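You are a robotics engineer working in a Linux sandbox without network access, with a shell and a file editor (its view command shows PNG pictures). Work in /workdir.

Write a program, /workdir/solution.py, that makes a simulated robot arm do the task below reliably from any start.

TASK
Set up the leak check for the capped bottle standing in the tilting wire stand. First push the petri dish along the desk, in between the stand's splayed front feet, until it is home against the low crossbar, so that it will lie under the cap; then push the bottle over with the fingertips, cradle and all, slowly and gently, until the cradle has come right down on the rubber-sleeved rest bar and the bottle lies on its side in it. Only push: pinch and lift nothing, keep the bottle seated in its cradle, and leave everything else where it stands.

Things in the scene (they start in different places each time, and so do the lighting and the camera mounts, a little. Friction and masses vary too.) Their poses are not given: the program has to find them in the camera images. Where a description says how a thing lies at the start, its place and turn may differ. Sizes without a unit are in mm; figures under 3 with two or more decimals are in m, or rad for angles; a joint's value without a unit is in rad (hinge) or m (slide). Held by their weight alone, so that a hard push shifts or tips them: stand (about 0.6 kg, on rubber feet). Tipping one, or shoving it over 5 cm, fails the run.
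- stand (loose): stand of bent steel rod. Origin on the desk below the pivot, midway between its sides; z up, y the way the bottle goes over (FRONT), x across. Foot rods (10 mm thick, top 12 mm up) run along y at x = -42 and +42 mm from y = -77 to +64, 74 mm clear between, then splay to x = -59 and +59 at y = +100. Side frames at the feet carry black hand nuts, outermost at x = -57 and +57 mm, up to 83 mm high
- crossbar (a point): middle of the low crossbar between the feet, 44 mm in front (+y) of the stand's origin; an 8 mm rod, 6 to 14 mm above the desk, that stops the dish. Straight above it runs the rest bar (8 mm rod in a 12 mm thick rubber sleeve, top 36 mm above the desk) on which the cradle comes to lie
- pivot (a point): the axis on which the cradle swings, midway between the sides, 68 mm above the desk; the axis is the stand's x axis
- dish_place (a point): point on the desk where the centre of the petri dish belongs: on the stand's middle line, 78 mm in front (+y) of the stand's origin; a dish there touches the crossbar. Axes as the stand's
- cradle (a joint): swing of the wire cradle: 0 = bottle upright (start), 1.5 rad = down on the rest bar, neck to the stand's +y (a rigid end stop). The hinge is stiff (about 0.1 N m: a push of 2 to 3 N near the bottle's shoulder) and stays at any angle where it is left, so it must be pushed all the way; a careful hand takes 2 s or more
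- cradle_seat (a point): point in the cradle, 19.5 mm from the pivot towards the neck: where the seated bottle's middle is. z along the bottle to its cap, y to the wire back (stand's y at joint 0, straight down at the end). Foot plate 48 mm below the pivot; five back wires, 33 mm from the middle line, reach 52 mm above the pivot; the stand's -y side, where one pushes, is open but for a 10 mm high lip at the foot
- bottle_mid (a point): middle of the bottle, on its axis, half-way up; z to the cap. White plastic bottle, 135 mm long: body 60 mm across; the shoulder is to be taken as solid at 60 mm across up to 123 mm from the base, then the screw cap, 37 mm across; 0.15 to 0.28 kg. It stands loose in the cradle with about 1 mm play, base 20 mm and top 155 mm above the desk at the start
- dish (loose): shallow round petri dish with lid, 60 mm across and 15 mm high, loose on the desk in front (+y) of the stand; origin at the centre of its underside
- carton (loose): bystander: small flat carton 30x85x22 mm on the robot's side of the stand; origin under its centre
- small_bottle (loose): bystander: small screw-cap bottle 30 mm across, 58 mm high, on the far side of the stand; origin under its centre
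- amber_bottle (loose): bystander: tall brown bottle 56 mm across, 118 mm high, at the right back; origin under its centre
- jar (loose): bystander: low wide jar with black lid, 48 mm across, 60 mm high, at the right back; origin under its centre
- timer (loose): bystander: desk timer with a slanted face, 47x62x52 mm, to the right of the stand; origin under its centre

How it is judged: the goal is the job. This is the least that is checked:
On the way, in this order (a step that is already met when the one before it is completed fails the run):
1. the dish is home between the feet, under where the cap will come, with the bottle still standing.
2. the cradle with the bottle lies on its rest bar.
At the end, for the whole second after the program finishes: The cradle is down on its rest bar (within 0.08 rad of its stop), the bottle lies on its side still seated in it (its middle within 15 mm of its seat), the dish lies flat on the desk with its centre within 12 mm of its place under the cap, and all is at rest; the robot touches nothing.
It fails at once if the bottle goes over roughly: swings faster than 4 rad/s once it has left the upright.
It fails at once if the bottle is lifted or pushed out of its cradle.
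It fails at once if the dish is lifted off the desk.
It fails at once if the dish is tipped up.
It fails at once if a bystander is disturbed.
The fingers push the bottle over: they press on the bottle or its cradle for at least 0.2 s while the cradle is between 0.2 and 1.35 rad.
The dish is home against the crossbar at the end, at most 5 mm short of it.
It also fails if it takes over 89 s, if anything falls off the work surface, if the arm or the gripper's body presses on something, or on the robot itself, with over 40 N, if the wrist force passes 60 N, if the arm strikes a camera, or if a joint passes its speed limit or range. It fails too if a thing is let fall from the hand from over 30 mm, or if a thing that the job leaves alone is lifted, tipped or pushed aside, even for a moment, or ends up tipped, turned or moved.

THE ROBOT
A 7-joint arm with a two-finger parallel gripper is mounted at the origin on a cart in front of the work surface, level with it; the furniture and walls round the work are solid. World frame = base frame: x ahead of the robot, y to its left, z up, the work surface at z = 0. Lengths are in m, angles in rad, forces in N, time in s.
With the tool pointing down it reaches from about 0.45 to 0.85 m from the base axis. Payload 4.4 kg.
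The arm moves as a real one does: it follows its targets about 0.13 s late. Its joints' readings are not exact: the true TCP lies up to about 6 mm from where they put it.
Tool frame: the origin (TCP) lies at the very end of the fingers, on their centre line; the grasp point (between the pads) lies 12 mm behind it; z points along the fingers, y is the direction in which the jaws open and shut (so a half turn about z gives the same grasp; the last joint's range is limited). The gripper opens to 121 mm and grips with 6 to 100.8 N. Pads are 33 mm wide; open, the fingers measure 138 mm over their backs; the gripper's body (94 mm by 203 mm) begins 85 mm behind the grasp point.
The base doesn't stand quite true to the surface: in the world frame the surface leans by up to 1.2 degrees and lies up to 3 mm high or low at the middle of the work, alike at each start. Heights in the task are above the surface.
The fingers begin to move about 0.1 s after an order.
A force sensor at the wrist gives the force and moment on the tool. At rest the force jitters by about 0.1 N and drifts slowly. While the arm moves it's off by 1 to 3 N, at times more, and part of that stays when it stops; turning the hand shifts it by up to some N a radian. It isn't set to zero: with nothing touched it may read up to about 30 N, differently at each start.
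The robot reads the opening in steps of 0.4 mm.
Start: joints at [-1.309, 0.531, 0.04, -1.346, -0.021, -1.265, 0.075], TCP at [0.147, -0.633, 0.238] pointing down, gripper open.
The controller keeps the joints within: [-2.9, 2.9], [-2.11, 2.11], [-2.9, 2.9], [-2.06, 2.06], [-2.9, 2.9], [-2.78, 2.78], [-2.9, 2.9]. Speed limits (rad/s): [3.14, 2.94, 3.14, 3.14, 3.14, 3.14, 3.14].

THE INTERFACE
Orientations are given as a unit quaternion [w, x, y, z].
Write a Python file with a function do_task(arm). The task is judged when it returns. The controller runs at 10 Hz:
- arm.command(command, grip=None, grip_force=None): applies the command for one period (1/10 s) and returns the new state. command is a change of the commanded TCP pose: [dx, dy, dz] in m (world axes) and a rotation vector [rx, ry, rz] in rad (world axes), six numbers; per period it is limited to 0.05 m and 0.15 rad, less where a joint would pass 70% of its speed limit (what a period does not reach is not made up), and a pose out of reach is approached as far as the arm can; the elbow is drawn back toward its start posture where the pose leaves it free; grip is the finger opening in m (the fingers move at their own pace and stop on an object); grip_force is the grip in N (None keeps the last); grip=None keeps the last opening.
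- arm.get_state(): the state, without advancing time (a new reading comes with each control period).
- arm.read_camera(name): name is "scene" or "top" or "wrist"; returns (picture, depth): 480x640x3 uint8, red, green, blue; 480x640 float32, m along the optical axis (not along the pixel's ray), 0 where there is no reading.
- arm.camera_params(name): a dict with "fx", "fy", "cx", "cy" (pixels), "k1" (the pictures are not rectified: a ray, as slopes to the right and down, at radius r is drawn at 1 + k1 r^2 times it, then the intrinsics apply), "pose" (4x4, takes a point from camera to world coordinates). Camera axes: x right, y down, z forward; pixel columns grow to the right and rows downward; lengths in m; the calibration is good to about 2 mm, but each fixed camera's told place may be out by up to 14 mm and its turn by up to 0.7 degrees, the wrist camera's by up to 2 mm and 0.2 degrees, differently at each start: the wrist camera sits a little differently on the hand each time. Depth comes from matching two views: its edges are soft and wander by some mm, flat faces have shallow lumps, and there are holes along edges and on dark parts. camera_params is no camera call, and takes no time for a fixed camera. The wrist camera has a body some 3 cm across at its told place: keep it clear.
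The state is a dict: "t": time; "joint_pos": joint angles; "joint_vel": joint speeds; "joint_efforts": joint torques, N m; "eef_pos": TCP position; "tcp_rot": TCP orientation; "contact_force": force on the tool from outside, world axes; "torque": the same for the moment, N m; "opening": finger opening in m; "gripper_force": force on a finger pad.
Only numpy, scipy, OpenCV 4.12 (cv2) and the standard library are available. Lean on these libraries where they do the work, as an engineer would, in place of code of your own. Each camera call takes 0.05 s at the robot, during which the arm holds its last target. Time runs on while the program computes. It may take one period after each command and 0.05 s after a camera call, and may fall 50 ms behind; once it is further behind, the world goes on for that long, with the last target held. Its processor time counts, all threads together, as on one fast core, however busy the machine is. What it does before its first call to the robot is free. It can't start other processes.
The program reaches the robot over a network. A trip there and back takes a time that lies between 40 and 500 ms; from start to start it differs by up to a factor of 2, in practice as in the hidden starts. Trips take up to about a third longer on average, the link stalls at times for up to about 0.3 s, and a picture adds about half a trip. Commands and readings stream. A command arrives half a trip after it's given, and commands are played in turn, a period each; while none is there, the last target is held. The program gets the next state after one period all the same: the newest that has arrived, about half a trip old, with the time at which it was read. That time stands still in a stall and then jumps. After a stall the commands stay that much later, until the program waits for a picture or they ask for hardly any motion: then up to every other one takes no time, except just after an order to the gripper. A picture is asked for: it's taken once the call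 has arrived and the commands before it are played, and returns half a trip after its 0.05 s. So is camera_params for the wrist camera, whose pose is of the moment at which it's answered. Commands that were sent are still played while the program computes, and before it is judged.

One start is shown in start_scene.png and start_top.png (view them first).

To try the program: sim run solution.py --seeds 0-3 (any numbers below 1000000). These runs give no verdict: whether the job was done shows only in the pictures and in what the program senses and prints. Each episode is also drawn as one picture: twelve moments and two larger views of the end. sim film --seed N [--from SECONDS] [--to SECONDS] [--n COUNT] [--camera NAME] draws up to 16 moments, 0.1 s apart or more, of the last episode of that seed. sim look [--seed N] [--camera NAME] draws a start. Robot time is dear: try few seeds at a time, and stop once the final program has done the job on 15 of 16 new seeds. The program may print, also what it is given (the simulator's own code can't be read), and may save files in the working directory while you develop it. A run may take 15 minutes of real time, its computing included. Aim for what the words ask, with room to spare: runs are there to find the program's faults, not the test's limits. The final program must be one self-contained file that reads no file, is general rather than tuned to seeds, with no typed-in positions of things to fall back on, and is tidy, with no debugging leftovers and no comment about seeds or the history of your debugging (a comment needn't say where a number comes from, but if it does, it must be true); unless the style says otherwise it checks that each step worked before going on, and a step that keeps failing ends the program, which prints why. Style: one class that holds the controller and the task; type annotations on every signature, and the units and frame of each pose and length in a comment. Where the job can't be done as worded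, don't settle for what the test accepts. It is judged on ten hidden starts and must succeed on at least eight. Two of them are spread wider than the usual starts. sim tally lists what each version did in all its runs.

View /workdir/start_scene.png

View /workdir/start_top.png

```bash
cd /workdir; ls -la; sim --help; sim run --help; sim look --help; sim film --help; python3 -c "import matplotlib; print(matplotlib.__version__)"; nproc
```

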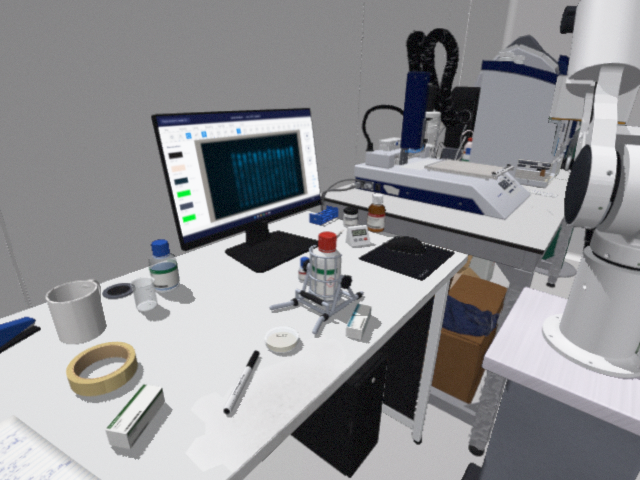

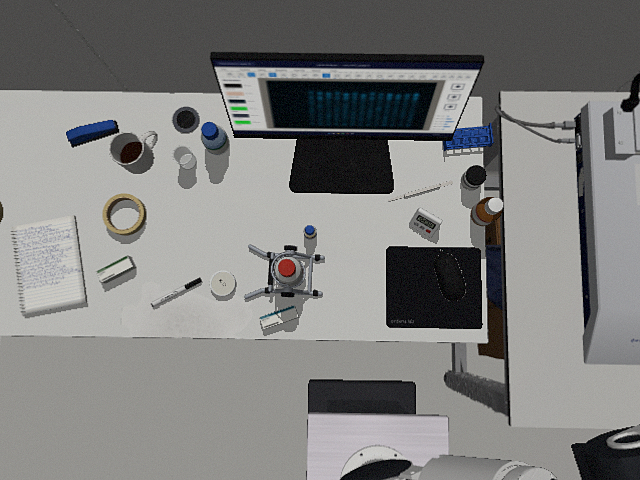

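```text
total 1000
drwxr-xr-x  3 agent agent   4096 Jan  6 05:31 .
drwxr-xr-x 23 root  root    4096 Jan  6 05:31 ..
drwxr-xr-x  2 agent agent   4096 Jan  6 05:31 pics
-rw-r--r--  1 agent agent 481425 Jan  1  1970 start_scene.png
-rw-r--r--  1 agent agent 527954 Jan  1  1970 start_top.png
usage: sim [-h] {run,look,film,tally} ...

positional arguments:
  {run,look,film,tally}

options:
  -h, --help            show this help message and exit
usage: sim run [-h] [--seeds SEEDS] [--film] program

positional arguments:
  program

options:
  -h, --help     show this help message and exit
  --seeds SEEDS
  --film
usage: sim look [-h] [--seed SEED] [--camera CAMERA]

options:
  -h, --help       show this help message and exit
  --seed SEED
  --camera CAMERA
usage: sim film [-h] [--seed SEED] [--from START] [--to STOP] [--n N]
                [--camera CAMERA]

options:
  -h, --help       show this help message and exit
  --seed SEED
  --from START
  --to STOP
  --n N
  --camera CAMERA
4
Traceback (most recent call last):
  File "<string>", line 1, in <module>
    import matplotlib; print(matplotlib.__version__)
    ^^^^^^^^^^^^^^^^^
ModuleNotFoundError: No module named 'matplotlib'
```

```bash
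cd /workdir; for s in 0 1 2 3 4 5; do sim look --seed $s --camera top; done; sim look --seed 0 --camera wrist; sim look --seed 1;  ls pics; sim tally
```

```text
picture: /workdir/pics/look_1.png
picture: /workdir/pics/look_2.png
picture: /workdir/pics/look_3.png
picture: /workdir/pics/look_4.png
picture: /workdir/pics/look_5.png
picture: /workdir/pics/look_6.png
picture: /workdir/pics/look_7.png
picture: /workdir/pics/look_8.png
look_1.png
look_2.png
look_3.png
look_4.png
look_5.png
look_6.png
look_7.png
look_8.png
no runs yet
```

```bash
cd /workdir; python3 -c "
import cv2,numpy as np
im=[cv2.imread(f'pics/look_{i}.png') for i in range(1,9)]
print([i.shape for i in im])
c=[cv2.resize(i[170:370,140:440],None,fx=2,fy=2,interpolation=cv2.INTER_CUBIC) for i in im[:6]]
cv2.imwrite('m.png',np.vstack([np.hstack(c[:3]),np.hstack(c[3:])]))
"
```

View /workdir/m.png

View /workdir/pics/look_7.png

```text
[(480, 640, 3), (480, 640, 3), (480, 640, 3), (480, 640, 3), (480, 640, 3), (480, 640, 3), (480, 640, 3), (480, 640, 3)]
```

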